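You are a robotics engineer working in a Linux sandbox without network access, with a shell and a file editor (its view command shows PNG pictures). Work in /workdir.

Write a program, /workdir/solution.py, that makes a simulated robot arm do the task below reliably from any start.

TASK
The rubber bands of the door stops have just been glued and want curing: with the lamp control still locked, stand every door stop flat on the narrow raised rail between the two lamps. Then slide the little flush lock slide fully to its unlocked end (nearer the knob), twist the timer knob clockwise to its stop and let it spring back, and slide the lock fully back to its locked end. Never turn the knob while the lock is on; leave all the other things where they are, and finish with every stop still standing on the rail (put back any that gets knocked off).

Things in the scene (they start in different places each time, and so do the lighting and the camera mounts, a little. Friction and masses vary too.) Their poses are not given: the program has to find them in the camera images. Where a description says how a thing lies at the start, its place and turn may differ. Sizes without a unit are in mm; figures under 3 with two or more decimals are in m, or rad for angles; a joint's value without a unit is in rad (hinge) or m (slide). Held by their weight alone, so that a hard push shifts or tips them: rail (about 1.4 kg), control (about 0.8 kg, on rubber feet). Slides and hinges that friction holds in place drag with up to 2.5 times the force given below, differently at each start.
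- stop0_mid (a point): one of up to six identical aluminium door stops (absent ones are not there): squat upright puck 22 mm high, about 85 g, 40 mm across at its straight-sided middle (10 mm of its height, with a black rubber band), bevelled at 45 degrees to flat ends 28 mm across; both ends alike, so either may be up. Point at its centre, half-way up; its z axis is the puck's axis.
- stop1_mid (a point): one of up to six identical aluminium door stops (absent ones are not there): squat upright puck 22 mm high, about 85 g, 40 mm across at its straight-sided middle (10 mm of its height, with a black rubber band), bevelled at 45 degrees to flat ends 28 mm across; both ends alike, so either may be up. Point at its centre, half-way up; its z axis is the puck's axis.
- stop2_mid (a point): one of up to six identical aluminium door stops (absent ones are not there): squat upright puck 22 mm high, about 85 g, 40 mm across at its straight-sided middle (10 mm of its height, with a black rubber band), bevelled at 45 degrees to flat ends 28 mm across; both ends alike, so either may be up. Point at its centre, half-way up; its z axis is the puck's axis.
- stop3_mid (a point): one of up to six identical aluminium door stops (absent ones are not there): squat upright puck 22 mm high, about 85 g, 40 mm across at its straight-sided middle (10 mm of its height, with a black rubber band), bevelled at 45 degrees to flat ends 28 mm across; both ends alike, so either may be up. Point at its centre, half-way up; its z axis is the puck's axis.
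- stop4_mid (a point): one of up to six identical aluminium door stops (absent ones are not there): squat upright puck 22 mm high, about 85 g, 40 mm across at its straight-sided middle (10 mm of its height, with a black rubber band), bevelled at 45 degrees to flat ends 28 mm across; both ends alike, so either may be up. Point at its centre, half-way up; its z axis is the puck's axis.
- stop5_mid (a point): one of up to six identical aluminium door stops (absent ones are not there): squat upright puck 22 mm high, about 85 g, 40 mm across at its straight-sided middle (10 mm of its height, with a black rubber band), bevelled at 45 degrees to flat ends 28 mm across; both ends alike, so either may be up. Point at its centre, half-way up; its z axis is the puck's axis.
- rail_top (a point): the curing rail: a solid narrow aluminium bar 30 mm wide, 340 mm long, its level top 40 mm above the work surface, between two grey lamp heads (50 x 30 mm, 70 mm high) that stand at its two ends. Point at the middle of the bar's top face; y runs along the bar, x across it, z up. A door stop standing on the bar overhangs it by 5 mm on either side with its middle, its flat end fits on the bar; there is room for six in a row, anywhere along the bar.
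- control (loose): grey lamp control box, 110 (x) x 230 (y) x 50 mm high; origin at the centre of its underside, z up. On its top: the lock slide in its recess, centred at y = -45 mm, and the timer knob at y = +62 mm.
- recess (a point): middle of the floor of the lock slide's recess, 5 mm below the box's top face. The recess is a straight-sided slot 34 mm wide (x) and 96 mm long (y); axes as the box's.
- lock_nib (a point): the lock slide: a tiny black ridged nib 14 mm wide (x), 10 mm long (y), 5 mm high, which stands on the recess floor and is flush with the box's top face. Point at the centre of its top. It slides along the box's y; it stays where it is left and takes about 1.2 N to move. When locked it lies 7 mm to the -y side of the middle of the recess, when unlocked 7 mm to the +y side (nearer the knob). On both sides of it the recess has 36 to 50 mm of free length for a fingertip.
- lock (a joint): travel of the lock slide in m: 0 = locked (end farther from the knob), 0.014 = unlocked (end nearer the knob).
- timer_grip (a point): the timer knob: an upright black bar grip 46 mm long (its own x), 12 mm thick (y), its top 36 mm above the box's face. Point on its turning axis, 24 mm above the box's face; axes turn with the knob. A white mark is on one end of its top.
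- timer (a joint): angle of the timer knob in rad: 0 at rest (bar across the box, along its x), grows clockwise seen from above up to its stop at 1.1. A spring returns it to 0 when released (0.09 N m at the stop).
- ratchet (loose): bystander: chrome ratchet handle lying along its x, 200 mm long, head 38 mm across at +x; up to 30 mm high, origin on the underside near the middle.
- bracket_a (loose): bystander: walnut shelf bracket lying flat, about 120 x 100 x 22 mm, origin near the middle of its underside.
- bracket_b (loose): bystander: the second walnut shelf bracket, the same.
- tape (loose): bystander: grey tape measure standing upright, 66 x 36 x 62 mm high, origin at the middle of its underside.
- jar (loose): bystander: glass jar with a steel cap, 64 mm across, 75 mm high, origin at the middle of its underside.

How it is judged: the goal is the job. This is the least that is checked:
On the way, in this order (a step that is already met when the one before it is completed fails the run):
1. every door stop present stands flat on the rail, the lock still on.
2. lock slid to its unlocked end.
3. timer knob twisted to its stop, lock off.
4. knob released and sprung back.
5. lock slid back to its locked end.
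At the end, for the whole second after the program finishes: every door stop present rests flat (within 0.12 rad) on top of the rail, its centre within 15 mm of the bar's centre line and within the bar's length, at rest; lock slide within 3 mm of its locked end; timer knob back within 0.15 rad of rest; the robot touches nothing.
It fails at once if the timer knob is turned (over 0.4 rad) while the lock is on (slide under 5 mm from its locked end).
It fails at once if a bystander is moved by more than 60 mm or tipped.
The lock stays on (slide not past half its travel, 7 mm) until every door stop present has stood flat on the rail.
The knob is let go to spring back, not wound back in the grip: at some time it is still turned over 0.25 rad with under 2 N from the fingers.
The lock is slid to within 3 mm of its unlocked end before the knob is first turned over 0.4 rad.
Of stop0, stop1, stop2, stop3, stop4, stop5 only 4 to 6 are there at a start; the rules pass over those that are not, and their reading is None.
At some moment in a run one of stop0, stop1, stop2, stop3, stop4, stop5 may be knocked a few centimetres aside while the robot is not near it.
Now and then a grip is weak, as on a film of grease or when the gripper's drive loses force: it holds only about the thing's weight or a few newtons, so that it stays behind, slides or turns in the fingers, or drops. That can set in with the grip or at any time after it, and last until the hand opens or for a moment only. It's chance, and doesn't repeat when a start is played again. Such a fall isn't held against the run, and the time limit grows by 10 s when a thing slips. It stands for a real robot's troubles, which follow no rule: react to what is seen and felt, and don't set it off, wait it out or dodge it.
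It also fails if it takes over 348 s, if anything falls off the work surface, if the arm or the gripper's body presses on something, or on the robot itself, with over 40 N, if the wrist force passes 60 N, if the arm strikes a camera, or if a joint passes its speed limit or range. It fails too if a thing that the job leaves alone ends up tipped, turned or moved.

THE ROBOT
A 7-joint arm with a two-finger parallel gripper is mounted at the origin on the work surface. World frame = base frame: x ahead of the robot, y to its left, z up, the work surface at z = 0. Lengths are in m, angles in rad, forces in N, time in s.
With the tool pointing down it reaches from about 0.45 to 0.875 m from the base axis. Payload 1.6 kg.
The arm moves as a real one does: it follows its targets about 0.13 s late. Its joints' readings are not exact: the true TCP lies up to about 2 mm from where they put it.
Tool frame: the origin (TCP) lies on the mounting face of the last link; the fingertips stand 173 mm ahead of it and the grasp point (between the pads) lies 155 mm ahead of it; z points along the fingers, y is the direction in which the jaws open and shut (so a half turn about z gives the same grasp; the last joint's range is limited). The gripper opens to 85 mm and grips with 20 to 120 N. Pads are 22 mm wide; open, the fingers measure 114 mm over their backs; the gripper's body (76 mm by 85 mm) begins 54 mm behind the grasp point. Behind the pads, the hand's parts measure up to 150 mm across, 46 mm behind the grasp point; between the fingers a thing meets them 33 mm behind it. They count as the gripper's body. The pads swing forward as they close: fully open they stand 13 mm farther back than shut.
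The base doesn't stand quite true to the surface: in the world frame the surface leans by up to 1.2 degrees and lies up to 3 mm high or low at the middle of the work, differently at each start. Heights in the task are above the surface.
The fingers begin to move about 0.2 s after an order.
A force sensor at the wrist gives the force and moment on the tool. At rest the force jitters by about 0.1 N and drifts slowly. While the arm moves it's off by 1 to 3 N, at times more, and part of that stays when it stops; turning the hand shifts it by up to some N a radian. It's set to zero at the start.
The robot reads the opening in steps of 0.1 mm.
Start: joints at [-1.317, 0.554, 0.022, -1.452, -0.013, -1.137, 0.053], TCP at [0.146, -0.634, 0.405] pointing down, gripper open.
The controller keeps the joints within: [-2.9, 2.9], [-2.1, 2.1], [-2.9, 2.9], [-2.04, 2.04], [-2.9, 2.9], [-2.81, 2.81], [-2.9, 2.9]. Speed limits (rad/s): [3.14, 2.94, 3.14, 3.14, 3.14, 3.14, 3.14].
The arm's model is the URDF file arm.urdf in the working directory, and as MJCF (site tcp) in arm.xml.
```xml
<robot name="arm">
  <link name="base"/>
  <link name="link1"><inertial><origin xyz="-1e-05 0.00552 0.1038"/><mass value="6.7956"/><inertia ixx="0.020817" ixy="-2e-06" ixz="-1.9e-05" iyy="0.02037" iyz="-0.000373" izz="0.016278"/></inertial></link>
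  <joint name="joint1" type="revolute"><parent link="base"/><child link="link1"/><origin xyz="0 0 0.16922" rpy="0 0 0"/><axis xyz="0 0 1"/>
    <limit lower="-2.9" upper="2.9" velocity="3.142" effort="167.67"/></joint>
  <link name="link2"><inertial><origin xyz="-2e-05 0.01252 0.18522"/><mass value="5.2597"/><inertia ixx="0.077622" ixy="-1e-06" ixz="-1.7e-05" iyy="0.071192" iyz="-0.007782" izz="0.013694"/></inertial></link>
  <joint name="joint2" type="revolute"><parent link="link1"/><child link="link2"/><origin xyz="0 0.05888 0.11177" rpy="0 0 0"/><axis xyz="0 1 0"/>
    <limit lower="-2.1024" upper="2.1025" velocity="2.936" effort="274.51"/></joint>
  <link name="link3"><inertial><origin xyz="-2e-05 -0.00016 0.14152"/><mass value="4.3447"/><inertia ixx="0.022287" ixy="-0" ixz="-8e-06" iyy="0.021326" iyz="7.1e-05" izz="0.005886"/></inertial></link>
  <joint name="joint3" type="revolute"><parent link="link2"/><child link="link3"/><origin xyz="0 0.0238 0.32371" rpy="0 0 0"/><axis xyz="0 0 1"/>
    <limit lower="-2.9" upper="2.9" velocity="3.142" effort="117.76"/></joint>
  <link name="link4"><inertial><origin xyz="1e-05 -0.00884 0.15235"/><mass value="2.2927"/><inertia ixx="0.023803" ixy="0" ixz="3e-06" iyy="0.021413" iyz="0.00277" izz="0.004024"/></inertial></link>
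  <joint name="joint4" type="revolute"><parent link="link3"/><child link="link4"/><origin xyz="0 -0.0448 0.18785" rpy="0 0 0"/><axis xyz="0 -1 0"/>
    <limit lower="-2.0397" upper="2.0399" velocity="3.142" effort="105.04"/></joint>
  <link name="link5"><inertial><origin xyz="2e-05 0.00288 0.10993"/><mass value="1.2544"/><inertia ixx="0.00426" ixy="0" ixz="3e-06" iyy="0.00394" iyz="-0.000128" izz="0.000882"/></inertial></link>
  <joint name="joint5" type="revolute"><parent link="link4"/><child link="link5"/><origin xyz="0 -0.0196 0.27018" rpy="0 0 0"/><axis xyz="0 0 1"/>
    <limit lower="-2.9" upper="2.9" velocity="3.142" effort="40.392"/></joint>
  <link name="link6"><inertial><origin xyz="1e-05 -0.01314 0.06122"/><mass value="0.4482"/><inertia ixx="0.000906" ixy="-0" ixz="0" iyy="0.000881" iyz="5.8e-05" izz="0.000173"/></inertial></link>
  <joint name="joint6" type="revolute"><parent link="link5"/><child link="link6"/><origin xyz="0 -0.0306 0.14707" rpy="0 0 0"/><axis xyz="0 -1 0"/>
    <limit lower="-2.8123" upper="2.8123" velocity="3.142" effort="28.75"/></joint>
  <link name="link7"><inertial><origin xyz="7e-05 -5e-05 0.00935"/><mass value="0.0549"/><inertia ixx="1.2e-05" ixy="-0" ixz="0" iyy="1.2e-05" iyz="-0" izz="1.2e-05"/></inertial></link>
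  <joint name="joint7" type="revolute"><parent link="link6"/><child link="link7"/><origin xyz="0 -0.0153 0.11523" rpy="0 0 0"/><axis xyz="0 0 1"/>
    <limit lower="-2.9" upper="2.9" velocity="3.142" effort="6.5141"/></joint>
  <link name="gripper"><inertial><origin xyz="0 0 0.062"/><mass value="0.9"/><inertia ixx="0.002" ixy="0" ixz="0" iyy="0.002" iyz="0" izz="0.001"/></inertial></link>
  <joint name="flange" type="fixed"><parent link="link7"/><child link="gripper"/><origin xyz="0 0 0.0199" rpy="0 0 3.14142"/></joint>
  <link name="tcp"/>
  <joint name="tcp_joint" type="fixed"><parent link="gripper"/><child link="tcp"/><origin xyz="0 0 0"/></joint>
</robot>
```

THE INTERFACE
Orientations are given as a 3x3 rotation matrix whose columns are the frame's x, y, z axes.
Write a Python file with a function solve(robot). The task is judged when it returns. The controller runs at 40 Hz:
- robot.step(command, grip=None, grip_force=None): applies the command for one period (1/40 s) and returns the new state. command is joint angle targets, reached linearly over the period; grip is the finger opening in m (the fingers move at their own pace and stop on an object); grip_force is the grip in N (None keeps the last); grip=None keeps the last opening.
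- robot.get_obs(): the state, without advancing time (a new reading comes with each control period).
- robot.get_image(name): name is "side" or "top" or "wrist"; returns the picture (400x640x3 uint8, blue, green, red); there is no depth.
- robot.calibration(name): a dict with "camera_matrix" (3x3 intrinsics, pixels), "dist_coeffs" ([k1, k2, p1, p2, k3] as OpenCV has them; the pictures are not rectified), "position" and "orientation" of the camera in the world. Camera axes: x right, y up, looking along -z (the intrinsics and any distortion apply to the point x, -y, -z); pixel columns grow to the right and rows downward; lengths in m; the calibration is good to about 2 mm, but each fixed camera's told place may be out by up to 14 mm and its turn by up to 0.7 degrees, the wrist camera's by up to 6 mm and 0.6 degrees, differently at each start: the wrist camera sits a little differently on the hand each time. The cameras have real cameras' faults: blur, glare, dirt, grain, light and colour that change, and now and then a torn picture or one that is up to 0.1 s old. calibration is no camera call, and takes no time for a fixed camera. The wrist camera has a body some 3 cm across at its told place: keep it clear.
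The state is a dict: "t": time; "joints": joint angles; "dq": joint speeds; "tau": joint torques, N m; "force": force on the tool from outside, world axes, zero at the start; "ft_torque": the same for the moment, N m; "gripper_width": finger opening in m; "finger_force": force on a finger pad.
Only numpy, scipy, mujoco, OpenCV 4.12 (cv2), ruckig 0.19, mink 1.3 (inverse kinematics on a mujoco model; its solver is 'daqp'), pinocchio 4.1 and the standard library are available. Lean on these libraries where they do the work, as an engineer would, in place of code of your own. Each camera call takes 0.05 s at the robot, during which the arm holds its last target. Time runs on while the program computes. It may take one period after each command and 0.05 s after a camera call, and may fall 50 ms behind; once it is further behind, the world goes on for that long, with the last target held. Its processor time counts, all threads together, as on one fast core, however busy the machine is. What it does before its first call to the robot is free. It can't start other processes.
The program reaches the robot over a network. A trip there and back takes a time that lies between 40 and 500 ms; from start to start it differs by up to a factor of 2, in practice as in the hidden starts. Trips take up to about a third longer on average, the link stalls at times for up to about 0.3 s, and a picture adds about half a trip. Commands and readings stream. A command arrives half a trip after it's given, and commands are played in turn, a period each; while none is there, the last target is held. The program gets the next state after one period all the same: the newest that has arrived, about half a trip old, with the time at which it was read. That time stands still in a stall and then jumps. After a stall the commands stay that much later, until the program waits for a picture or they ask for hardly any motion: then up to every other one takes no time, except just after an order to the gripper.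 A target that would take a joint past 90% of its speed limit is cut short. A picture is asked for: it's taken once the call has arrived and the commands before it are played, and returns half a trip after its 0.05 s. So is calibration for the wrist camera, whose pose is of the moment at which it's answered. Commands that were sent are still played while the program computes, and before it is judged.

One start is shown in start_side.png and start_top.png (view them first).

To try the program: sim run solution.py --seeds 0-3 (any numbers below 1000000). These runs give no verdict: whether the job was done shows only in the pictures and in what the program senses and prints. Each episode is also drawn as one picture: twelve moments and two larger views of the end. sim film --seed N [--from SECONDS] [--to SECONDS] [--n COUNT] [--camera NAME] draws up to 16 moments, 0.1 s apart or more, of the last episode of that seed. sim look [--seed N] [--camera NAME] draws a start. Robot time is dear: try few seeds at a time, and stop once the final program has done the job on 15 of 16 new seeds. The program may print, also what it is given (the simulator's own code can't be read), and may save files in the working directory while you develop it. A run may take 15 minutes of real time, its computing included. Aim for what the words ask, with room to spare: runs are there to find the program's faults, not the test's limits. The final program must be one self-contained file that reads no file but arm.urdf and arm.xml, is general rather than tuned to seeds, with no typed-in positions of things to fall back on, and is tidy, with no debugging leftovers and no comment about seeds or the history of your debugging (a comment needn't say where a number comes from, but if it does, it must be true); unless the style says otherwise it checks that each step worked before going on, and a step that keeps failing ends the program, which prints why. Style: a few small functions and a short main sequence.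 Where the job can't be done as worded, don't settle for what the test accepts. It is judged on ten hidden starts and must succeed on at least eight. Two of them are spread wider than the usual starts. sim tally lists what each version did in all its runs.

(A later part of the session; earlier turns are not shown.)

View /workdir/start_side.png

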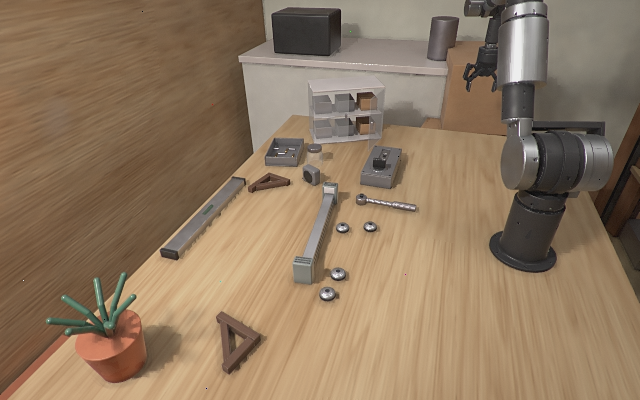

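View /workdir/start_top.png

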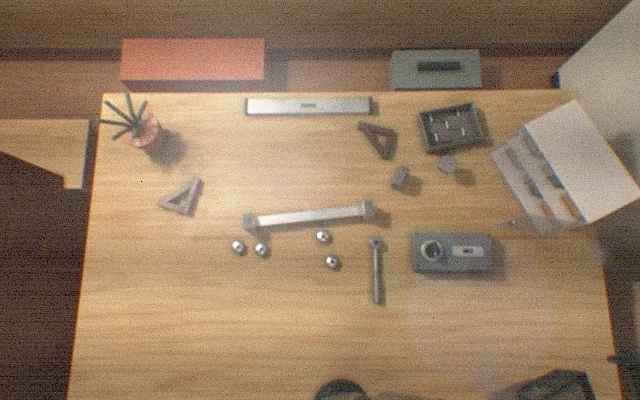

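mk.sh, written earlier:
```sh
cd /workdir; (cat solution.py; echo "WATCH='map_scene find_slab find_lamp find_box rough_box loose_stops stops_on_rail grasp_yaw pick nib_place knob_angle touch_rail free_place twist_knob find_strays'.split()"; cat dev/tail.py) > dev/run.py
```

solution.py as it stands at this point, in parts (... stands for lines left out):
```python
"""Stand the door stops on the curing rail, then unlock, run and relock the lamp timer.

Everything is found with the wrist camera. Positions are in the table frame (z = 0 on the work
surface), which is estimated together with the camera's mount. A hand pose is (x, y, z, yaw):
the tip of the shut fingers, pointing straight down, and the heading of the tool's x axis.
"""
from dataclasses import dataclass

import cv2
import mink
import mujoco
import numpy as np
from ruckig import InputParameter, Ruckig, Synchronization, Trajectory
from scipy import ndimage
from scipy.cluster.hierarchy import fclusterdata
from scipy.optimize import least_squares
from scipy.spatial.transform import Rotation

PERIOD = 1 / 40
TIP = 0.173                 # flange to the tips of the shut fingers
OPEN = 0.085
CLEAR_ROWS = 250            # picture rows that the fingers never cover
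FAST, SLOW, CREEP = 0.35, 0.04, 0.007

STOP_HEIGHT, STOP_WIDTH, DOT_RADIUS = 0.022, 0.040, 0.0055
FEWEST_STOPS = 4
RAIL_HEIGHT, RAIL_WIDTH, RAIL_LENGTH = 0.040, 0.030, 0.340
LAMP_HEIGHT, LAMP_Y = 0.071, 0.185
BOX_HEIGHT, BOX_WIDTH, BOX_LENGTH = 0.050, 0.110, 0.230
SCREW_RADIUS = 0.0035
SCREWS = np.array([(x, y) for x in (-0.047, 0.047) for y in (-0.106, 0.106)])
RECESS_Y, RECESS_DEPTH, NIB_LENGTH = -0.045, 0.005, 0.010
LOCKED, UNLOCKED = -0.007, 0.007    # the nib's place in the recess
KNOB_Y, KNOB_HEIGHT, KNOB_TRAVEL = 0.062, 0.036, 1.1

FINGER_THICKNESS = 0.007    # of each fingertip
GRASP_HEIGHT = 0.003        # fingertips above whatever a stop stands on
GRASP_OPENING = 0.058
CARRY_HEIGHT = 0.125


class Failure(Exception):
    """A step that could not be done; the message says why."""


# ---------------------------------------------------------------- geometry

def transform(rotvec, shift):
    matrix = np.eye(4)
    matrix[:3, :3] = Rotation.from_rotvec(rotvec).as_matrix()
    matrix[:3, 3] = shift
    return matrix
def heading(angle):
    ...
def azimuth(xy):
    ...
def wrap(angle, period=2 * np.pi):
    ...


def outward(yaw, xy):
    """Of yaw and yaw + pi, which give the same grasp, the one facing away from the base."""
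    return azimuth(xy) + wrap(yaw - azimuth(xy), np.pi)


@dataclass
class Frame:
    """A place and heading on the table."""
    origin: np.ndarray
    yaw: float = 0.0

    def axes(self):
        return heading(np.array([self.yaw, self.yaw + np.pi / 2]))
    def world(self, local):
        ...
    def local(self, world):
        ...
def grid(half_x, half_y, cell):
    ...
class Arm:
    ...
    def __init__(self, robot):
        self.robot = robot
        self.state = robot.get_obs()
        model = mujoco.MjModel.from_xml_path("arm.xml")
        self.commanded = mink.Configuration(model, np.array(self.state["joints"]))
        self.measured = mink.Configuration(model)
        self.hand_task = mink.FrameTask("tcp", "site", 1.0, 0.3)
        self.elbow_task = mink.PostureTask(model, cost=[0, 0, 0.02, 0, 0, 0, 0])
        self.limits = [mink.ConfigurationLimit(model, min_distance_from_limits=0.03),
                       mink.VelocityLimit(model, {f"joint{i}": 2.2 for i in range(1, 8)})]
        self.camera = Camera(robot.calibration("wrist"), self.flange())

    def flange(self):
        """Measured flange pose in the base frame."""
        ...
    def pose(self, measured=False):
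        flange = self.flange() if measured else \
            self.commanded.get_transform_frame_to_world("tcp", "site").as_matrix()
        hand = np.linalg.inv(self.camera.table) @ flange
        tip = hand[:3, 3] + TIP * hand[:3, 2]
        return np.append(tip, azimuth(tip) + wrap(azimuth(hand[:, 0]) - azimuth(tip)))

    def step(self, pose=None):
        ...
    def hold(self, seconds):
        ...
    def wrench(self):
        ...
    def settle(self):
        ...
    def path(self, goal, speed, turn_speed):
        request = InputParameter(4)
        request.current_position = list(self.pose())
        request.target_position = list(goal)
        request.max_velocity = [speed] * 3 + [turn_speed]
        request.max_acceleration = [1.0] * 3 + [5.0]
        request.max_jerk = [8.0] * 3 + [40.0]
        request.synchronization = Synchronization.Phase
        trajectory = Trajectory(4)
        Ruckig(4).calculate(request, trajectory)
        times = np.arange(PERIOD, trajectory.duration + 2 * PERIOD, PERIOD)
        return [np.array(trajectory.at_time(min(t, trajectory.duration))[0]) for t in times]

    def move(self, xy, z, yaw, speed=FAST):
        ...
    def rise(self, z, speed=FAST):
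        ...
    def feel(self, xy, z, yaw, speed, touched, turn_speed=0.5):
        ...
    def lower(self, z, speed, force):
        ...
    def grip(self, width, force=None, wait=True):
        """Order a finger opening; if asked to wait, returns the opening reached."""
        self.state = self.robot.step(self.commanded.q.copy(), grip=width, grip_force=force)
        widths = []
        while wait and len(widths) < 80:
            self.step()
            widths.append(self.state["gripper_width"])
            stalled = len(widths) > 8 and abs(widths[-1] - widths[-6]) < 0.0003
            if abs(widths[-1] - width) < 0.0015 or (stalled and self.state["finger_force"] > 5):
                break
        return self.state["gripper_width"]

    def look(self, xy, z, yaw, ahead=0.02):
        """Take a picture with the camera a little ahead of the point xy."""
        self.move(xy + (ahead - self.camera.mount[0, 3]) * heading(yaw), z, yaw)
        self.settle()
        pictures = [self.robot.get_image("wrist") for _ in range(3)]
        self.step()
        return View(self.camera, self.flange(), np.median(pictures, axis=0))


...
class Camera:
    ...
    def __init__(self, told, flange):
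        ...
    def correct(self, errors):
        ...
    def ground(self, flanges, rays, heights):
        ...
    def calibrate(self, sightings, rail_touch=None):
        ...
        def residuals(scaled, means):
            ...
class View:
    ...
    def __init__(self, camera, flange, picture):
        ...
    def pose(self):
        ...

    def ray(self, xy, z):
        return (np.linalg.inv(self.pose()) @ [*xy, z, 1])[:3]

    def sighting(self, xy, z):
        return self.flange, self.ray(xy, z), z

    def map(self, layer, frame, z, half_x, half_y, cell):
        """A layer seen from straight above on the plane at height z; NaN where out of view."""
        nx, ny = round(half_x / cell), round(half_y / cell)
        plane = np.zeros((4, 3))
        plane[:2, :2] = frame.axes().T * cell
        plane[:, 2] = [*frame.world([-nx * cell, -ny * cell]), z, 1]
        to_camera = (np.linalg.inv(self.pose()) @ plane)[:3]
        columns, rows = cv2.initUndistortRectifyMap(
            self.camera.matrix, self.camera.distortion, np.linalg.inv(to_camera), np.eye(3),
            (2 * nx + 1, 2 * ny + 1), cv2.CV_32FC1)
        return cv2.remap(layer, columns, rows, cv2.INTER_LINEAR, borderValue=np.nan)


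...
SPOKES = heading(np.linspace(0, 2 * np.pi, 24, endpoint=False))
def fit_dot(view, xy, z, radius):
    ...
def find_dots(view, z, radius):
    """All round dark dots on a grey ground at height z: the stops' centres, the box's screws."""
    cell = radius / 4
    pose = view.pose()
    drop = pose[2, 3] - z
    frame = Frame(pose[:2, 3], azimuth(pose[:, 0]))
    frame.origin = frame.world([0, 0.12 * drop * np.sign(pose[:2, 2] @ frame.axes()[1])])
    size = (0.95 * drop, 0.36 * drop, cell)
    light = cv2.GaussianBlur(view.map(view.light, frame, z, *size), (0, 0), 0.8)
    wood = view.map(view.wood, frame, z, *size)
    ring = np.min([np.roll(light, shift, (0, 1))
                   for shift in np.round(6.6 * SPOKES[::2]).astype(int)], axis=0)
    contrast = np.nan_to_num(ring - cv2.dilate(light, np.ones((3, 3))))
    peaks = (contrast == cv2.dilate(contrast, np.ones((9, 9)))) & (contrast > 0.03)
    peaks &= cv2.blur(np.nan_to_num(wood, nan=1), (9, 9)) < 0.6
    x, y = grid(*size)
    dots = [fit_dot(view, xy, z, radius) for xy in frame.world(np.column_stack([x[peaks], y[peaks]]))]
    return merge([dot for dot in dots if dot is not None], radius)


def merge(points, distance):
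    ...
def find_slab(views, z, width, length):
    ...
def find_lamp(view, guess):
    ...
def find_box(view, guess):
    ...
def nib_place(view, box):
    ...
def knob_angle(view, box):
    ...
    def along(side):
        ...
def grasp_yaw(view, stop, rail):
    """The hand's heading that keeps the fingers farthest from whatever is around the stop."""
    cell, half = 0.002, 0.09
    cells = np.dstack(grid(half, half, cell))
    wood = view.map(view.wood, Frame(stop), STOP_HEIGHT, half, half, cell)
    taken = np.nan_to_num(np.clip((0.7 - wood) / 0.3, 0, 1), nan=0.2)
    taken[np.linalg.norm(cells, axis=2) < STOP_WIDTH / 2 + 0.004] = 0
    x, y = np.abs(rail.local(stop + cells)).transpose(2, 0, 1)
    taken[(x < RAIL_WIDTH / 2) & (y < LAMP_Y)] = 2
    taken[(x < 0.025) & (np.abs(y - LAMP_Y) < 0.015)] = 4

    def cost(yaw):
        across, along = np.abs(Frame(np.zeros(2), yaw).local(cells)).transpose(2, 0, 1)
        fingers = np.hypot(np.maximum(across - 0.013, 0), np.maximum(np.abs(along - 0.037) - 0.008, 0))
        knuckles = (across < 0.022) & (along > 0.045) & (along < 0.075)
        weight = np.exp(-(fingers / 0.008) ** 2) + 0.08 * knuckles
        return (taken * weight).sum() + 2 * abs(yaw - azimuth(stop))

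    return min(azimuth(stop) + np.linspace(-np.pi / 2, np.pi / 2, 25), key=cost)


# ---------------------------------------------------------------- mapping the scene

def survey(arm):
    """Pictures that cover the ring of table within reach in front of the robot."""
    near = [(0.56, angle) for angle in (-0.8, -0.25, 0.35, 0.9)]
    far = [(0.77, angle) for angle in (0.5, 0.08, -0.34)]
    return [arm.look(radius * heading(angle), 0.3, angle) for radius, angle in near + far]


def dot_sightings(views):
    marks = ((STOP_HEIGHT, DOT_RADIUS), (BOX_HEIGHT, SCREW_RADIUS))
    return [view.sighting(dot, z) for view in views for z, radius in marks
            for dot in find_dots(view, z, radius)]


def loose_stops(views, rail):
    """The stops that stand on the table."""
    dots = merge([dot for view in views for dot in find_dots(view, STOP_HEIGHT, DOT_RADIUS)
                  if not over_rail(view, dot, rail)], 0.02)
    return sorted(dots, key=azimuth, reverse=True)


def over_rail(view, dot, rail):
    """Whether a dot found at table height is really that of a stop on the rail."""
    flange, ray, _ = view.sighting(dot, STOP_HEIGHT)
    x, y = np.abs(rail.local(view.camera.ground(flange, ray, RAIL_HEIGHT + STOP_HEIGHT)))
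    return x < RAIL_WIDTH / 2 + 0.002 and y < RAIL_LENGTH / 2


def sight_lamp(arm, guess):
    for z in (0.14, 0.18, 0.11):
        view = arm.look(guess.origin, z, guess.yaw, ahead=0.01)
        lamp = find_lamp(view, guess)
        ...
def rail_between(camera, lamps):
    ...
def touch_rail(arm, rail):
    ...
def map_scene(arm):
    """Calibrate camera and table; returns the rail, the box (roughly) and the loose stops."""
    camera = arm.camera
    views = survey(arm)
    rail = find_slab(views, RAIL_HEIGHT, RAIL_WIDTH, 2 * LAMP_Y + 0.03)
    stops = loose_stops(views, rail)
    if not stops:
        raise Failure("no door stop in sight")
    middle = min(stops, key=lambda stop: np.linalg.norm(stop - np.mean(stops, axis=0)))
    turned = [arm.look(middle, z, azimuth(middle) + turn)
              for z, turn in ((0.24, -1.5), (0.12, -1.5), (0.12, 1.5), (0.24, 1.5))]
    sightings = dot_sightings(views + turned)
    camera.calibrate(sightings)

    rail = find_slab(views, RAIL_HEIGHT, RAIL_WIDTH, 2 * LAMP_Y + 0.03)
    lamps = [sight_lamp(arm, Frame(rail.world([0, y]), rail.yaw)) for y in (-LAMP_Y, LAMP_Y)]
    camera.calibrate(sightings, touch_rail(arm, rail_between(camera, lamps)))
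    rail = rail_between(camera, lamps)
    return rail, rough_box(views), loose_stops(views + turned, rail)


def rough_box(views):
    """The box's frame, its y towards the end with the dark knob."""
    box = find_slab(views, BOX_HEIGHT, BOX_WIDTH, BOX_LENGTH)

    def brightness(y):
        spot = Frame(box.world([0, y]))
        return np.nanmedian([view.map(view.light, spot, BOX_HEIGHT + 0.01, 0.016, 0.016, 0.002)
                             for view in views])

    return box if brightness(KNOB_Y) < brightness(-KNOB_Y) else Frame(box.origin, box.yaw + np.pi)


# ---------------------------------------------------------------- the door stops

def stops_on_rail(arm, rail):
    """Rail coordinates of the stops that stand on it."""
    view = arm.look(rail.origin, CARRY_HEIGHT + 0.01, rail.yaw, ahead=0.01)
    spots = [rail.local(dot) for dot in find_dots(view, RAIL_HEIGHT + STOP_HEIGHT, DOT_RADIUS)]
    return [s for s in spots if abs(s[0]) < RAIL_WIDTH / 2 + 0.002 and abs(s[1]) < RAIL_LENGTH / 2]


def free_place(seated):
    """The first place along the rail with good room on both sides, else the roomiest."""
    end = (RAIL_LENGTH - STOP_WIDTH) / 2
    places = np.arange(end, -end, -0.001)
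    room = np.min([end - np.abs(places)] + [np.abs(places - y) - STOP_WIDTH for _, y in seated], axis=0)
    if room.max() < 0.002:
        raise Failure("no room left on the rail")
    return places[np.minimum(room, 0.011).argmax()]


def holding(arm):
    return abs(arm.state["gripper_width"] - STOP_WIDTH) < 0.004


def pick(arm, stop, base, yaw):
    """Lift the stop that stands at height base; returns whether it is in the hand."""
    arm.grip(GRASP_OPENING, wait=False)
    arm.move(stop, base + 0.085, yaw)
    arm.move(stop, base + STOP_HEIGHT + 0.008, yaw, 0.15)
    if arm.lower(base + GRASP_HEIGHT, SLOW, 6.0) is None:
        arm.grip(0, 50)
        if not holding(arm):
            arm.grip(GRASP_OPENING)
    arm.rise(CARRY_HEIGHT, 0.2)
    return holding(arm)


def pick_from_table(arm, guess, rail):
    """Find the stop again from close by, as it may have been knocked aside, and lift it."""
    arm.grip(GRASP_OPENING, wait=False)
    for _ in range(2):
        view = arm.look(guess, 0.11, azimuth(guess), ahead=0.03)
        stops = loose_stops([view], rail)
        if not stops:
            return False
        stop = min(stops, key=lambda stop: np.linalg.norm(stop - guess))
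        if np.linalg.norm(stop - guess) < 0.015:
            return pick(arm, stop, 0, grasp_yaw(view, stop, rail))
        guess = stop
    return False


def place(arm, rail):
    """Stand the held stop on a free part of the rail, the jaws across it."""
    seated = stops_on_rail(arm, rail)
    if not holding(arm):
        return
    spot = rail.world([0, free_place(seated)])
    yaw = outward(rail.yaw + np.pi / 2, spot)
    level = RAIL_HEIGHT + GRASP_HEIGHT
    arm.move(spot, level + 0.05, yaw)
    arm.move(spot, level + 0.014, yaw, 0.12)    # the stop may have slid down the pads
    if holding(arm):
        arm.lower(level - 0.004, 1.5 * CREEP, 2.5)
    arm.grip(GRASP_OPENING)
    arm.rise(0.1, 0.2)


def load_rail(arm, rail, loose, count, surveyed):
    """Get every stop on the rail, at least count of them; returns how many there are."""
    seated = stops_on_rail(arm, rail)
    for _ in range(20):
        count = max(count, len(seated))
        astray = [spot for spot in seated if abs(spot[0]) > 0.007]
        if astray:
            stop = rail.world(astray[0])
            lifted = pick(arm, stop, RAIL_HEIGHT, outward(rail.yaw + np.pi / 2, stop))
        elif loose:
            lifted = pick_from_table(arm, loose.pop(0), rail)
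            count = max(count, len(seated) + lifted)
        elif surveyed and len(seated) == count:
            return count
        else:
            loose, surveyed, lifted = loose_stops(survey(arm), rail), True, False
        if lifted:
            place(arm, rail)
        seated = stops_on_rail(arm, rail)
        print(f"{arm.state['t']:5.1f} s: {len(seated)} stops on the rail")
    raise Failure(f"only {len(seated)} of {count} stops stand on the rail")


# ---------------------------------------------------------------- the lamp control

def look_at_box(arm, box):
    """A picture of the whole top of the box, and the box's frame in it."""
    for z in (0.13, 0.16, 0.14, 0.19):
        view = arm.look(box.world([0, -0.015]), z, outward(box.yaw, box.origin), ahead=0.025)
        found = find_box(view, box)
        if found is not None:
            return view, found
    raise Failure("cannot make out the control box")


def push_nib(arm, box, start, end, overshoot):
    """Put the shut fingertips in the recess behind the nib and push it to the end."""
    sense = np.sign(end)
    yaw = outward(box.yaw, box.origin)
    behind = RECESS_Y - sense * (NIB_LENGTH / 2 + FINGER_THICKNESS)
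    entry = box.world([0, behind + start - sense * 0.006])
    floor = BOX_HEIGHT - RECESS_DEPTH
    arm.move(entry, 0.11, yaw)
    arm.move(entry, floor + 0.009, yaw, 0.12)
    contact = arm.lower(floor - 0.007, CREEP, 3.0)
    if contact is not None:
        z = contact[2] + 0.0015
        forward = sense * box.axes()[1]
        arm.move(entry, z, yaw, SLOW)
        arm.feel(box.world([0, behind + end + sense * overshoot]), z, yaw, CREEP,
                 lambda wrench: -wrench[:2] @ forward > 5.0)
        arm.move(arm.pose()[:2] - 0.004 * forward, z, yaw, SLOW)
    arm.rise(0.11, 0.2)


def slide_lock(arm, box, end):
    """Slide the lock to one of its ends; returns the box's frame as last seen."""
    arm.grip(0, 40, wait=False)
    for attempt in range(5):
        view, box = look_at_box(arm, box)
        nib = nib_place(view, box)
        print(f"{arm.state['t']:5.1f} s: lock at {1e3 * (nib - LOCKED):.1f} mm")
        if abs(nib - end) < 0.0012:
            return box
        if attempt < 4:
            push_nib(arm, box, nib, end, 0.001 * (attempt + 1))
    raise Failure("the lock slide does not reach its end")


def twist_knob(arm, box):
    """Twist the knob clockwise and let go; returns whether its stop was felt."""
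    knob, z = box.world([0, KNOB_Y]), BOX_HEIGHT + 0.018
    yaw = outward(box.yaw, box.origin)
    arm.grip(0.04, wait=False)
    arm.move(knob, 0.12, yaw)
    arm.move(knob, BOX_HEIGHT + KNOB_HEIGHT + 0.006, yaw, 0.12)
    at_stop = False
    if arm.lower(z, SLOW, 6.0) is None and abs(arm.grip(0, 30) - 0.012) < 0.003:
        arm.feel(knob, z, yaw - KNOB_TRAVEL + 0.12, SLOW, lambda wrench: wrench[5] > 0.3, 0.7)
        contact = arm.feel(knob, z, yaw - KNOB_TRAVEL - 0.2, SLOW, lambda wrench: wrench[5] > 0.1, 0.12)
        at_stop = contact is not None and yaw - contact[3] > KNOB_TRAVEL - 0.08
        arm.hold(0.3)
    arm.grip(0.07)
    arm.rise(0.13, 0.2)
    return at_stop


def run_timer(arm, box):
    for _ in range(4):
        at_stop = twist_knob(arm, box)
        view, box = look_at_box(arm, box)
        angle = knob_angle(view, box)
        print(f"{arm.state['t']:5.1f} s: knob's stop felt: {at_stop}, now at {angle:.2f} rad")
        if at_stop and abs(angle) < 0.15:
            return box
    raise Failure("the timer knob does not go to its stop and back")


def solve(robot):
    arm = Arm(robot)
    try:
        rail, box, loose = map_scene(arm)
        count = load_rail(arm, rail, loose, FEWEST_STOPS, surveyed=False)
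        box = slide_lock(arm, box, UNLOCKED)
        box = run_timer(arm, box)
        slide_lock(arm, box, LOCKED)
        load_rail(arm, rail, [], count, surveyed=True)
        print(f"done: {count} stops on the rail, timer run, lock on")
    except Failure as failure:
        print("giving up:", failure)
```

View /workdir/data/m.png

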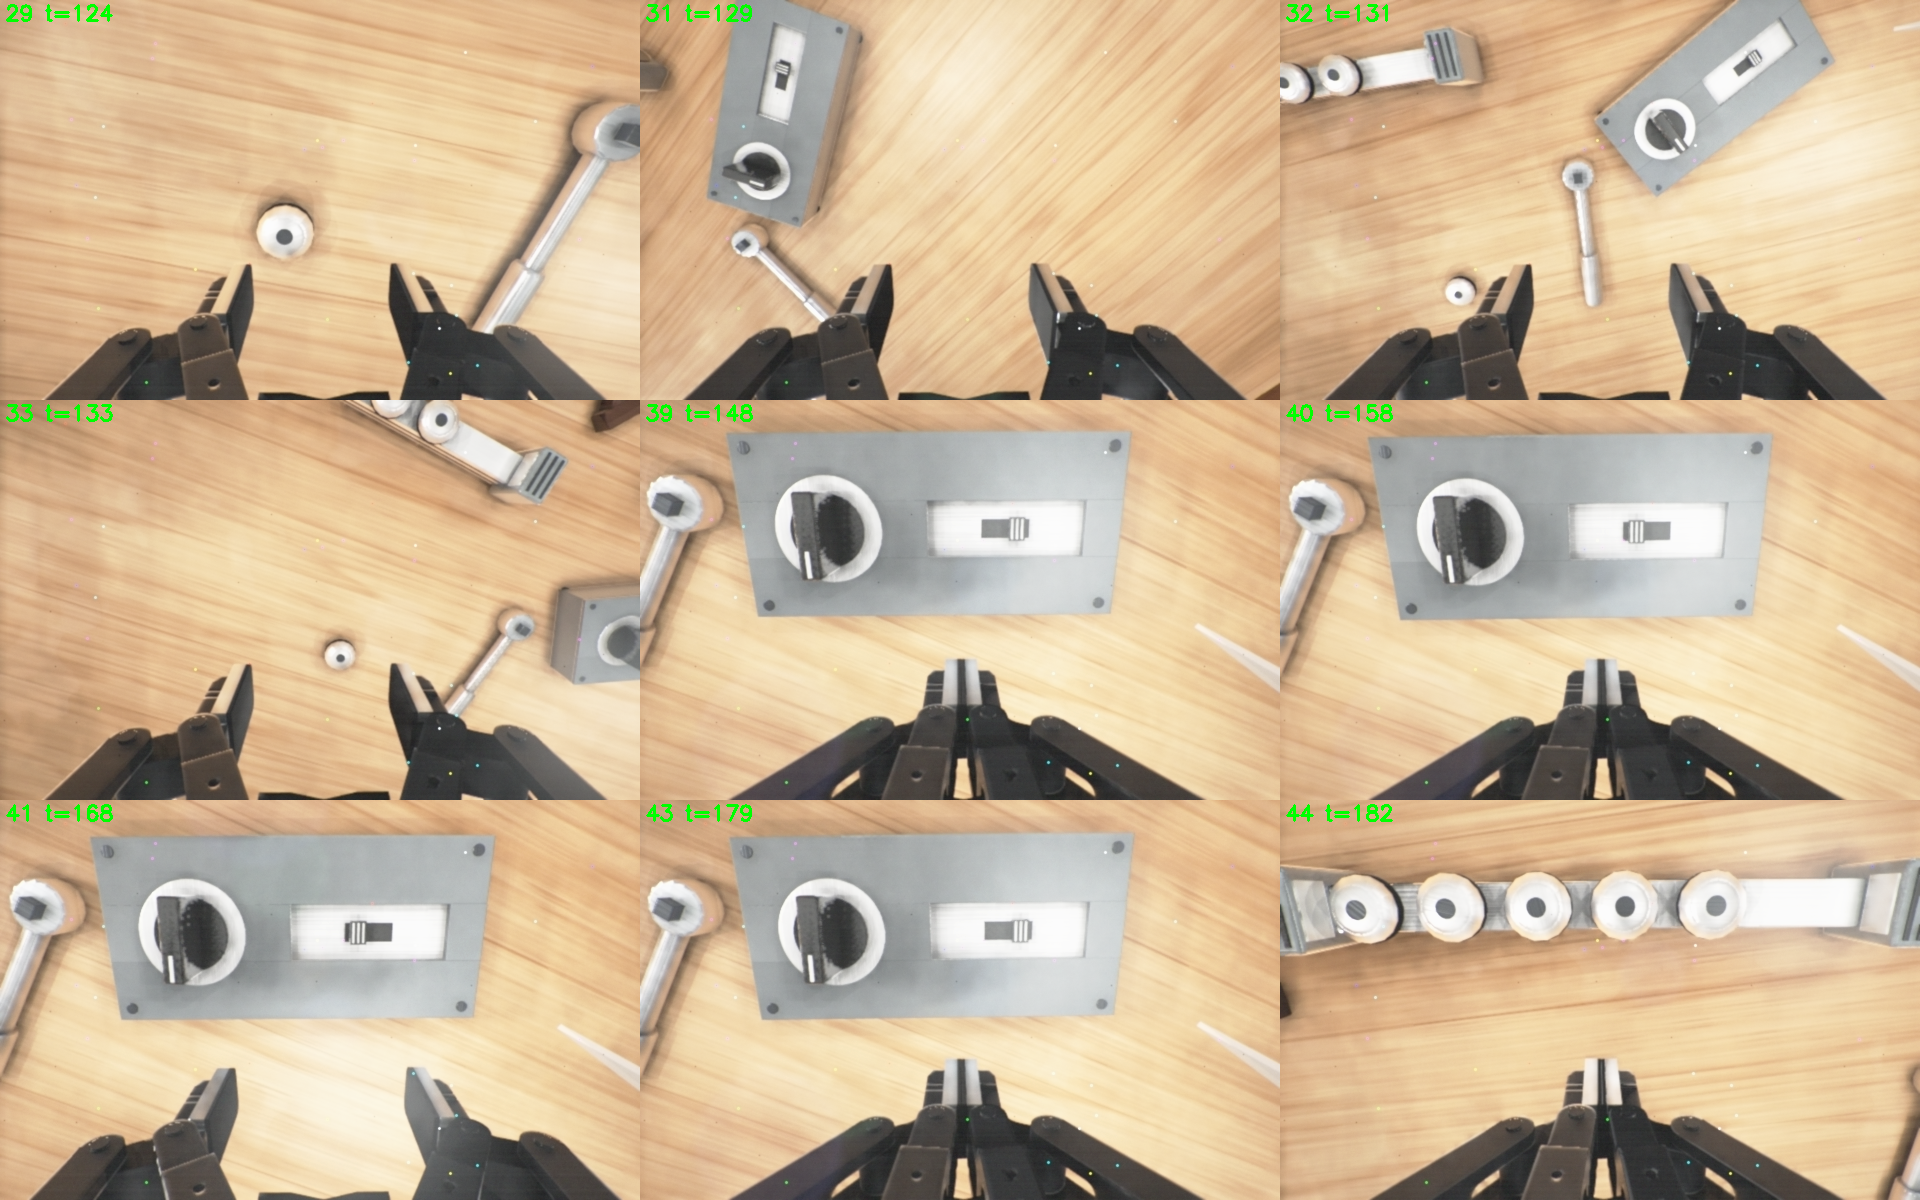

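```bash
cd /workdir; cat > dev/ed1.py <<'E'
s=open('solution.py').read()
def rep(a,b):
    global s
    assert s.count(a)==1,(s.count(a),a); s=s.replace(a,b)
def between(a,b,new):
    global s
    i=s.index(a); j=s.index(b,i); s=s[:i]+new+s[j:]
rep('''A hand pose is (x, y, z, yaw):
the tip of the shut fingers, pointing straight down, and the heading of the tool's x axis.
''','''A hand pose is
(x, y, z, yaw, pitch): the tip of the shut fingers, the heading of the tool's x axis, and the
hand's lean about the jaw axis (0 = pointing straight down).
''')
rep('''OPEN = 0.085
CLEAR_ROWS = 250            # picture rows that the fingers never cover
''','''WRIST = 0.308               # wrist centre to the same tips
SHOULDER = np.array([0, 0, 0.281])
NEAREST = 0.43              # the wrist keeps this far from the shoulder
CLEAR_ROWS = 265            # picture rows above the fingers
''')
rep('''@dataclass
class Frame''','''def lean(xy, z, yaw):
    """The pitch that the hand needs to reach a point close to the base."""
    radius = np.sqrt(max(NEAREST ** 2 - (z + WRIST - SHOULDER[2]) ** 2, 0))
    lever = WRIST * max(np.cos(yaw - azimuth(xy)), 0.5)
    return np.arcsin(np.clip((radius - np.linalg.norm(xy)) / lever, 0, 0.5))


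@dataclass
class Frame''')
between("        return np.append(tip,","    def hold(",'''        yaw = azimuth(tip) + wrap(azimuth(hand[:, 0]) - azimuth(tip))
        return np.array([*tip, yaw, -np.arcsin(hand[2, 0])])

    def aim(self, pose):
        hand = transform([0, 0, pose[3]], pose[:3]) @ transform([0, pose[4], 0], [0, 0, 0]) \\
            @ transform([np.pi, 0, 0], [0, 0, TIP])
        self.hand_task.set_target(mink.SE3.from_matrix(self.camera.table @ hand))
        # Swinging the elbow aside lets the wrist come closer to the base.
        span = np.linalg.norm(pose[:3] - WRIST * hand[:3, 2] - SHOULDER)
        swivel = np.clip((span - 0.58) / 0.14, -1.2, 0)
        self.elbow_task.set_target(np.array([0, 0, swivel, 0, 0, 0, 0]))

    def step(self, pose=None):
        if pose is not None:
            self.aim(pose)
        for _ in range(2):
            speed = mink.solve_ik(self.commanded, [self.hand_task, self.elbow_task],
                                  PERIOD / 2, "daqp", 1e-6, limits=self.limits)
            self.commanded.integrate_inplace(speed, PERIOD / 2)
        self.state = self.robot.step(self.commanded.q.copy())

''')
rep('''self.flange())

    def flange''','''self.flange())
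        self.aim(self.pose())

    def flange''')
between("        request = InputParameter(4)","        times =",'''        request = InputParameter(5)
        request.current_position = list(self.pose())
        request.target_position = list(goal)
        request.max_velocity = [speed] * 3 + [turn_speed, 0.5]
        request.max_acceleration = [1.0] * 3 + [5.0, 2.0]
        request.max_jerk = [8.0] * 3 + [40.0, 16.0]
        request.synchronization = Synchronization.Phase
        trajectory = Trajectory(5)
        Ruckig(5).calculate(request, trajectory)
''')
between("    def move(","        path += ",'''    def move(self, xy, z, yaw, speed=FAST, pitch=0.0):
        for pose in self.path([*xy, z, yaw, pitch], speed, 1.7):
            self.step(pose)

    def rise(self, z, speed=0.2):
        pose = self.pose()
        self.move(pose[:2], max(z, pose[2]), pose[3], speed, pose[4])

    def feel(self, xy, z, yaw, speed, touched, turn_speed=0.5):
        """Move until touched(change of the wrench); returns the pose of the touch, or None."""
        self.settle()
        rest = self.hold(0.1)
        path = self.path([*xy, z, yaw, self.pose()[4]], speed, turn_speed)
''')
rep('''        self.move(xy + (ahead - self.camera.mount[0, 3]) * heading(yaw), z, yaw)
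''','''        tip = xy + (ahead - self.camera.mount[0, 3]) * heading(yaw)
        self.move(tip, z, yaw, pitch=lean(tip, z, yaw))
''')
rep('''    def map(self''','''    def footprint(self, z):
        """Frame and half sizes of the rectangle around all that is in view at height z."""
        rows, columns = self.light.shape
        corners = np.array([(u, v, 1) for u in (0, columns) for v in (0, rows)])
        rays = corners @ np.linalg.inv(self.camera.matrix).T
        frame = Frame(np.zeros(2), azimuth(self.pose()[:, 0]))
        points = frame.local(self.camera.ground(self.flange, rays, z))
        low, high = points.min(axis=0), points.max(axis=0)
        return Frame(frame.world((low + high) / 2), frame.yaw), *(high - low) / 2

    def map(self''')
between("    cell = radius / 4\n","    light = cv2.Gauss",'''    frame, half_x, half_y = view.footprint(z)
    size = (half_x, half_y, radius / 4)
''')
rep('''    return min(azimuth(stop) + np.linspace(-np.pi / 2, np.pi / 2, 25), key=cost)''',
'''    swing = np.pi / 2 if np.linalg.norm(stop) > NEAREST - 0.01 else 1.0     # leave room to lean
    return min(azimuth(stop) + np.linspace(-swing, swing, 25), key=cost)''')
between("    near = [(0.56","def dot_sightings",'''    near = [(0.50, angle) for angle in (-0.8, -0.2, 0.4, 1.0)]
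    far = [(0.77, angle) for angle in (0.55, 0.1, -0.34)]
    return [arm.look(radius * heading(angle), 0.32, angle) for radius, angle in near + far]


''')
between("def loose_stops","def over_rail",'''def loose_stops(views, rail):
    """The stops on the table, without those whose place a later view shows to be bare."""
    def bare(view, dot):
        return view.map(view.wood, Frame(dot), STOP_HEIGHT, 0.008, 0.008, 0.002).mean() > 0.7

    dots = []
    for view in views:
        dots = [dot for dot in dots if not bare(view, dot)]
        dots += [dot for dot in find_dots(view, STOP_HEIGHT, DOT_RADIUS) if not over_rail(view, dot, rail)]
    return sorted(merge(dots, 0.02), key=azimuth, reverse=True)


''')
rep('''    stops = loose_stops(views, rail)
    if not stops:''','''    stops = [dot for view in views for dot in loose_stops([view], rail)]
    if not stops:''')
rep('''    turned = [''','''    middle = max(np.linalg.norm(middle), NEAREST + 0.04) * heading(azimuth(middle))
    turned = [''')
between("def stops_on_rail","def free_place",'''def stops_on_rail(arm, rail, expected):
    """Rail coordinates of the stops on it; looks from more places if some seem to be missing."""
    spots = []
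    for y, z in ((0, CARRY_HEIGHT + 0.01), (0.08, CARRY_HEIGHT), (-0.08, CARRY_HEIGHT)):
        view = arm.look(rail.world([0, y]), z, rail.yaw, ahead=0.01)
        dots = map(rail.local, find_dots(view, RAIL_HEIGHT + STOP_HEIGHT, DOT_RADIUS))
        spots = merge(spots + [dot for dot in dots if on_rail(dot)], 0.02)
        if len(spots) >= expected:
            break
    return spots


''')
rep('''    x, y = np.abs(rail.local(view.camera.ground(flange, ray, RAIL_HEIGHT + STOP_HEIGHT)))
    return x < RAIL_WIDTH / 2 + 0.002 and y < RAIL_LENGTH / 2
''','''    return on_rail(rail.local(view.camera.ground(flange, ray, RAIL_HEIGHT + STOP_HEIGHT)))


def on_rail(spot):
    return abs(spot[0]) < RAIL_WIDTH / 2 + 0.002 and abs(spot[1]) < RAIL_LENGTH / 2
''')
between("def holding","# ---------------------------------------------------------------- the lamp",'''def holding(arm):
    return abs(arm.state["gripper_width"] - STOP_WIDTH) < 0.005


def grasp_level(base, pitch):
    """Fingertip height for a stop standing at height base; a leaning pad's corner dips."""
    return base + GRASP_HEIGHT + PAD_WIDTH / 2 * np.sin(pitch)


def pick(arm, stop, base, yaw):
    """Try to lift the stop that stands at height base; returns the hand's pitch."""
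    pitch = lean(stop, base, yaw)
    level = grasp_level(base, pitch)
    arm.grip(GRASP_OPENING, wait=False)
    arm.move(stop, max(level + 0.05, 0.1), yaw, pitch=pitch)
    arm.move(stop, level + 0.033, yaw, 0.15, pitch)
    if arm.lower(level, SLOW, 5.0) is None:
        arm.grip(0, 50)
        if not holding(arm):
            arm.grip(GRASP_OPENING)
    arm.rise(CARRY_HEIGHT)
    return pitch


def find_again(arm, guess, rail):
    """A close view of a stop that may have been knocked aside, and its place; or None."""
    arm.grip(GRASP_OPENING, wait=False)
    for z in (0.11, 0.26, 0.12, 0.13):
        view = arm.look(guess, z, azimuth(guess), ahead=0.03)
        stops = [stop for stop in loose_stops([view], rail) if np.linalg.norm(stop - guess) < 0.13]
        if stops:
            stop = min(stops, key=lambda stop: np.linalg.norm(stop - guess))
            if z < 0.2 and np.linalg.norm(stop - guess) < 0.015:
                return view, stop
            guess = stop
        elif z > 0.2:
            break
    return None


def place(arm, rail, pitch, expected):
    """Stand the held stop on a free part of the rail, the jaws across it."""
    taken = stops_on_rail(arm, rail, expected)
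    level = grasp_level(RAIL_HEIGHT, pitch)
    while holding(arm):
        taken.append((0, free_place(taken)))
        spot = rail.world(taken[-1])
        yaw = outward(rail.yaw + np.pi / 2, spot)
        arm.move(spot, level + 0.05, yaw, pitch=pitch)
        arm.move(spot, level + 0.03, yaw, 0.12, pitch)
        if holding(arm):
            # Feel the way down: the stop may have slid in the fingers, or the place be taken.
            contact = arm.lower(level - 0.004, 2 * CREEP, 3.0)
            if contact is None or contact[2] < level + 0.017:
                arm.grip(GRASP_OPENING)
        arm.rise(CARRY_HEIGHT)


def move_to_rail(arm, rail, stop, base, yaw, expected):
    """Pick and place one stop; returns whether it got lifted."""
    pitch = pick(arm, stop, base, yaw)
    lifted = holding(arm)
    if lifted:
        place(arm, rail, pitch, expected)
    return lifted


def load_rail(arm, rail, loose, count, seated):
    """Stand the loose stops on the rail, and search for more until it holds count of them."""
    searches = 0
    for _ in range(16):
        astray = [spot for spot in seated if abs(spot[0]) > 0.007]
        expected = len(seated)
        if astray:
            stop = rail.world(astray[0])
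            move_to_rail(arm, rail, stop, RAIL_HEIGHT, outward(rail.yaw + np.pi / 2, stop), expected - 1)
        elif loose:
            found = find_again(arm, loose.pop(0), rail)
            if found is not None:
                view, stop = found
                expected += move_to_rail(arm, rail, stop, 0, grasp_yaw(view, stop, rail), expected)
                if expected == len(seated):
                    loose.append(stop)
        elif len(seated) >= count:
            return seated
        elif searches < 4:
            loose, searches = loose_stops(survey(arm), rail), searches + 1
        else:
            break
        seated = stops_on_rail(arm, rail, expected)
        report(arm, f"{len(seated)} of {count} stops on the rail")
    raise Failure(f"only {len(seated)} of {count} stops stand on the rail")


def complete_rail(arm, rail, loose, count):
    """Look at the rail afresh, and add the loose stops and any that have been knocked off."""
    seated = stops_on_rail(arm, rail, count)
    return len(load_rail(arm, rail, loose, max(count, len(seated) + len(loose)), seated))


''')
rep("FINGER_THICKNESS = 0.007    # of each fingertip","PAD_WIDTH = 0.022\nFINGER_THICKNESS = 0.007    # of each fingertip")
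rep('''# ---------------------------------------------------------------- geometry''','''def report(arm, message):
    print(f"{arm.state['t']:5.1f} s: {message}")


# ---------------------------------------------------------------- geometry''')
rep('''print(f"{arm.state['t']:5.1f} s: lock at''','''report(arm, f"lock at''')
rep('''print(f"{arm.state['t']:5.1f} s: knob''','''report(arm, f"knob''')
rep("arm.rise(0.11, 0.2)","arm.rise(0.11)"); rep("arm.rise(0.13, 0.2)","arm.rise(0.13)")
rep("> 5.0)\n        arm.move(arm.pose()","> 4.5)\n        arm.move(arm.pose()")
rep("< 0.0012:\n            return box","< 0.001:\n            return box"); rep("0.001 * (attempt + 1)","0.0015 + 0.001 * attempt")
rep("yaw - KNOB_TRAVEL + 0.12","yaw - KNOB_TRAVEL + 0.07"); rep("wrench[5] > 0.1, 0.12)","wrench[5] > 0.1, 0.08)"); rep("KNOB_TRAVEL - 0.2,","KNOB_TRAVEL - 0.1,")
rep("yaw - contact[3] > KNOB_TRAVEL - 0.08\n","yaw - contact[3] > KNOB_TRAVEL - 0.04 and on_bar(arm)\n")
between("    if arm.lower(z, SLOW, 6.0) is None and","        arm.feel(knob",'''    if arm.lower(z, SLOW, 6.0) is None:
        arm.grip(0, 30)
    if on_bar(arm):
''')
rep("def twist_knob",'''def on_bar(arm):
    """Whether the pads lie flat on the knob's bar, so that it turns with the hand."""
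    return abs(arm.state["gripper_width"] - KNOB_THICKNESS) < 0.002


def twist_knob''')
rep("KNOB_Y, KNOB_HEIGHT, KNOB_TRAVEL = 0.062, 0.036, 1.1","KNOB_Y, KNOB_HEIGHT, KNOB_THICKNESS, KNOB_TRAVEL = 0.062, 0.036, 0.012, 1.1")
rep('''opening; if asked to wait, returns the opening reached."""''','''opening, and wait until the fingers are there or have met something."""''')
rep('''                break
        return self.state["gripper_width"]
''','''                break
''')
rep('''        count = load_rail(arm, rail, loose, FEWEST_STOPS, surveyed=False)
''','''        count = len(load_rail(arm, rail, loose, max(len(loose), FEWEST_STOPS), []))
        count = complete_rail(arm, rail, loose_stops(survey(arm), rail), count)
''')
rep("load_rail(arm, rail, [], count, surveyed=True)","complete_rail(arm, rail, [], count)")
open('solution.py','w').write(s)
E
python dev/ed1.py; sed -i 's/ pick nib/ pick move_to_rail nib/' dev/mk.sh; sh dev/mk.sh
python -c "
exec(open('dev/lib.py').read())
L,c=load(34478)
for t in L['trace']:
  if 165.1<t[0]<165.9: print('%.2f'%t[0],t[3],round(t[4]*1e3,1),round(t[5],2))
"; sim run dev/run.py --seeds 0-2
```

```text
165.12 [-1.4729  1.7076 -3.241   0.2284 -0.1051  0.1781] 11.2 33.34
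165.14 [-1.6716  1.1334 -4.1886  0.0745 -0.0583  0.1501] 11.2 33.25
165.19 [-2.6038  1.2932 -3.8241  0.1763  0.0748  0.1382] 11.2 33.23
165.22 [-2.4094  1.1751 -3.9125  0.1659  0.0692  0.1344] 11.2 33.22
165.24 [-2.3637  1.1388 -4.2286  0.1415  0.0479  0.108 ] 11.2 33.21
165.27 [-2.3346  1.0162 -4.1805  0.1058  0.0494  0.1159] 11.2 33.21
165.28 [-2.3556  0.8619 -4.2527  0.0854  0.0548  0.1043] 11.2 33.2
165.32 [-2.2621  0.7527 -4.2427  0.0603  0.0471  0.0989] 11.2 33.19
165.34 [-2.2168  0.644  -4.4161  0.0435  0.0462  0.099 ] 11.2 33.19
165.37 [-2.2077  0.5805 -4.4076  0.0257  0.0411  0.1055] 11.2 33.18
165.38 [-2.2448  0.4728 -4.4756  0.0036  0.0389  0.0938] 11.2 33.18
165.42 [-2.2402  0.3283 -4.5415 -0.0262  0.0474  0.1002] 11.2 33.18
165.44 [-2.2614  0.2249 -4.5804 -0.0456  0.0507  0.09  ] 11.2 33.17
165.47 [-1.932  -0.3762 -4.1653 -0.1412 -0.0256  0.1004] 11.7 13.87
165.49 [-3.0774 -0.2333  0.9073 -0.012   0.0977  0.0172] 14.7 0.0
165.52 [-3.0282  0.0545  0.157  -0.0035  0.1051  0.0058] 18.4 0.0
165.53 [-3.167  -0.1778  0.0896 -0.0231  0.1116  0.0265] 20.8 0.0
165.56 [-2.8111 -0.3486  0.2074 -0.0249  0.0855  0.0208] 24.6 0.0
165.59 [-2.7968 -0.3443  0.2023 -0.0082  0.1023  0.0213] 29.5 0.0
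165.61 [-2.8223 -0.2767  0.1098 -0.0025  0.0904  0.012 ] 32.0 0.0
165.63 [-2.8676 -0.3391  0.0394 -0.0093  0.0979  0.0039] 35.7 0.0
165.67 [-2.7427 -0.3087 -0.3122 -0.0122  0.0893  0.0119] 40.7 0.0
165.69 [-3.1576 -0.6596 -0.0453 -0.0394  0.1031  0.0166] 44.5 0.0
165.72 [-3.224  -0.3414 -0.7125 -0.0249  0.0904  0.0135] 48.1 0.0
165.73 [-2.5731  0.347  -0.374  -0.0201  0.1052  0.007 ] 50.7 0.0
165.76 [-3.4263  0.6027 -1.0311 -0.0056  0.1098  0.019 ] 54.3 0.0
165.79 [-3.896   0.3614 -0.6616  0.0102  0.1209  0.0168] 59.2 0.0
165.81 [-3.4123  0.0002 -1.1688 -0.0062  0.121   0.0171] 61.6 0.0
165.84 [-2.3703  0.2463 -0.0884 -0.0209  0.1112  0.0068] 66.4 0.0
165.86 [-2.3422  0.2716  0.151  -0.0141  0.1112  0.021 ] 68.7 0.0
165.89 [-2.0872  1.5647  0.626   0.0071  0.1037  0.005 ] 69.9 0.0
seed 0: ran (203.21 s, 1.35 s of it while the program computed)
  peaks (forces smoothed over 0.04 s; joint_speed as a share of its limit): {'wrist_N': 23.59, 'joint_speed': 0.65}
  printed:
     56.6 s: 1 of 6 stops on the rail
     73.7 s: 2 of 6 stops on the rail
     90.3 s: 3 of 6 stops on the rail
    108.0 s: 4 of 6 stops on the rail
    124.7 s: 5 of 6 stops on the rail
    145.7 s: 6 of 6 stops on the rail
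    167.6 s: lock at 0.4 mm
    177.8 s: lock at 13.6 mm
    188.4 s: knob's stop felt: True, now at 0.00 rad
    189.5 s: lock at 13.6 mm
    198.9 s: lock at 0.0 mm
    done: 6 stops on the rail, timer run, lock on
    log 34478 errors [ 1.168  -1.0882 13.4812 -0.6061 -4.0211 -1.2373 10.8975  0.5562  2.5592]
seed 1: ran (197.47 s, 1.52 s of it while the program computed)
  peaks (forces smoothed over 0.04 s; joint_speed as a share of its limit): {'wrist_N': 19.43, 'joint_speed': 0.7}
  printed:
     54.6 s: 1 of 5 stops on the rail
     75.3 s: 2 of 5 stops on the rail
     94.7 s: 3 of 5 stops on the rail
    118.4 s: 4 of 5 stops on the rail
    139.1 s: 5 of 5 stops on the rail
    161.4 s: lock at 0.4 mm
    171.2 s: lock at 13.8 mm
    181.7 s: knob's stop felt: True, now at 0.08 rad
    182.7 s: lock at 13.8 mm
    192.1 s: lock at 0.0 mm
    done: 5 stops on the rail, timer run, lock on
    log 33758 errors [ 2.0641 -5.8942 12.0609  5.7341 -2.8818 -1.6737  0.2474 16.1466 -0.2757]
seed 2: ran (230.63 s, 1.63 s of it while the program computed)
  peaks (forces smoothed over 0.04 s; joint_speed as a share of its limit): {'wrist_N': 21.28, 'joint_speed': 0.69}
  printed:
     53.6 s: 1 of 6 stops on the rail
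     69.9 s: 2 of 6 stops on the rail
     92.6 s: 2 of 6 stops on the rail
    109.1 s: 3 of 6 stops on the rail
    126.0 s: 4 of 6 stops on the rail
    142.8 s: 5 of 6 stops on the rail
    160.4 s: 5 of 6 stops on the rail
    176.6 s: 6 of 6 stops on the rail
    196.5 s: lock at 0.6 mm
    206.3 s: lock at 13.8 mm
    216.5 s: knob's stop felt: True, now at 0.02 rad
    217.3 s: lock at 13.8 mm
    226.6 s: lock at 0.2 mm
    done: 6 stops on the rail, timer run, lock on
    log 33098 errors [ -1.2514 -11.3874   2.3338   1.5173  -4.9238  -3.7654  12.6237  -3.2329  -0.6349]
seed 0 drawn, picture: /workdir/pics/film_8_0.png
seed 1 drawn, picture: /workdir/pics/film_8_1.png
seed 2 drawn, picture: /workdir/pics/film_8_2.png
3 run
```

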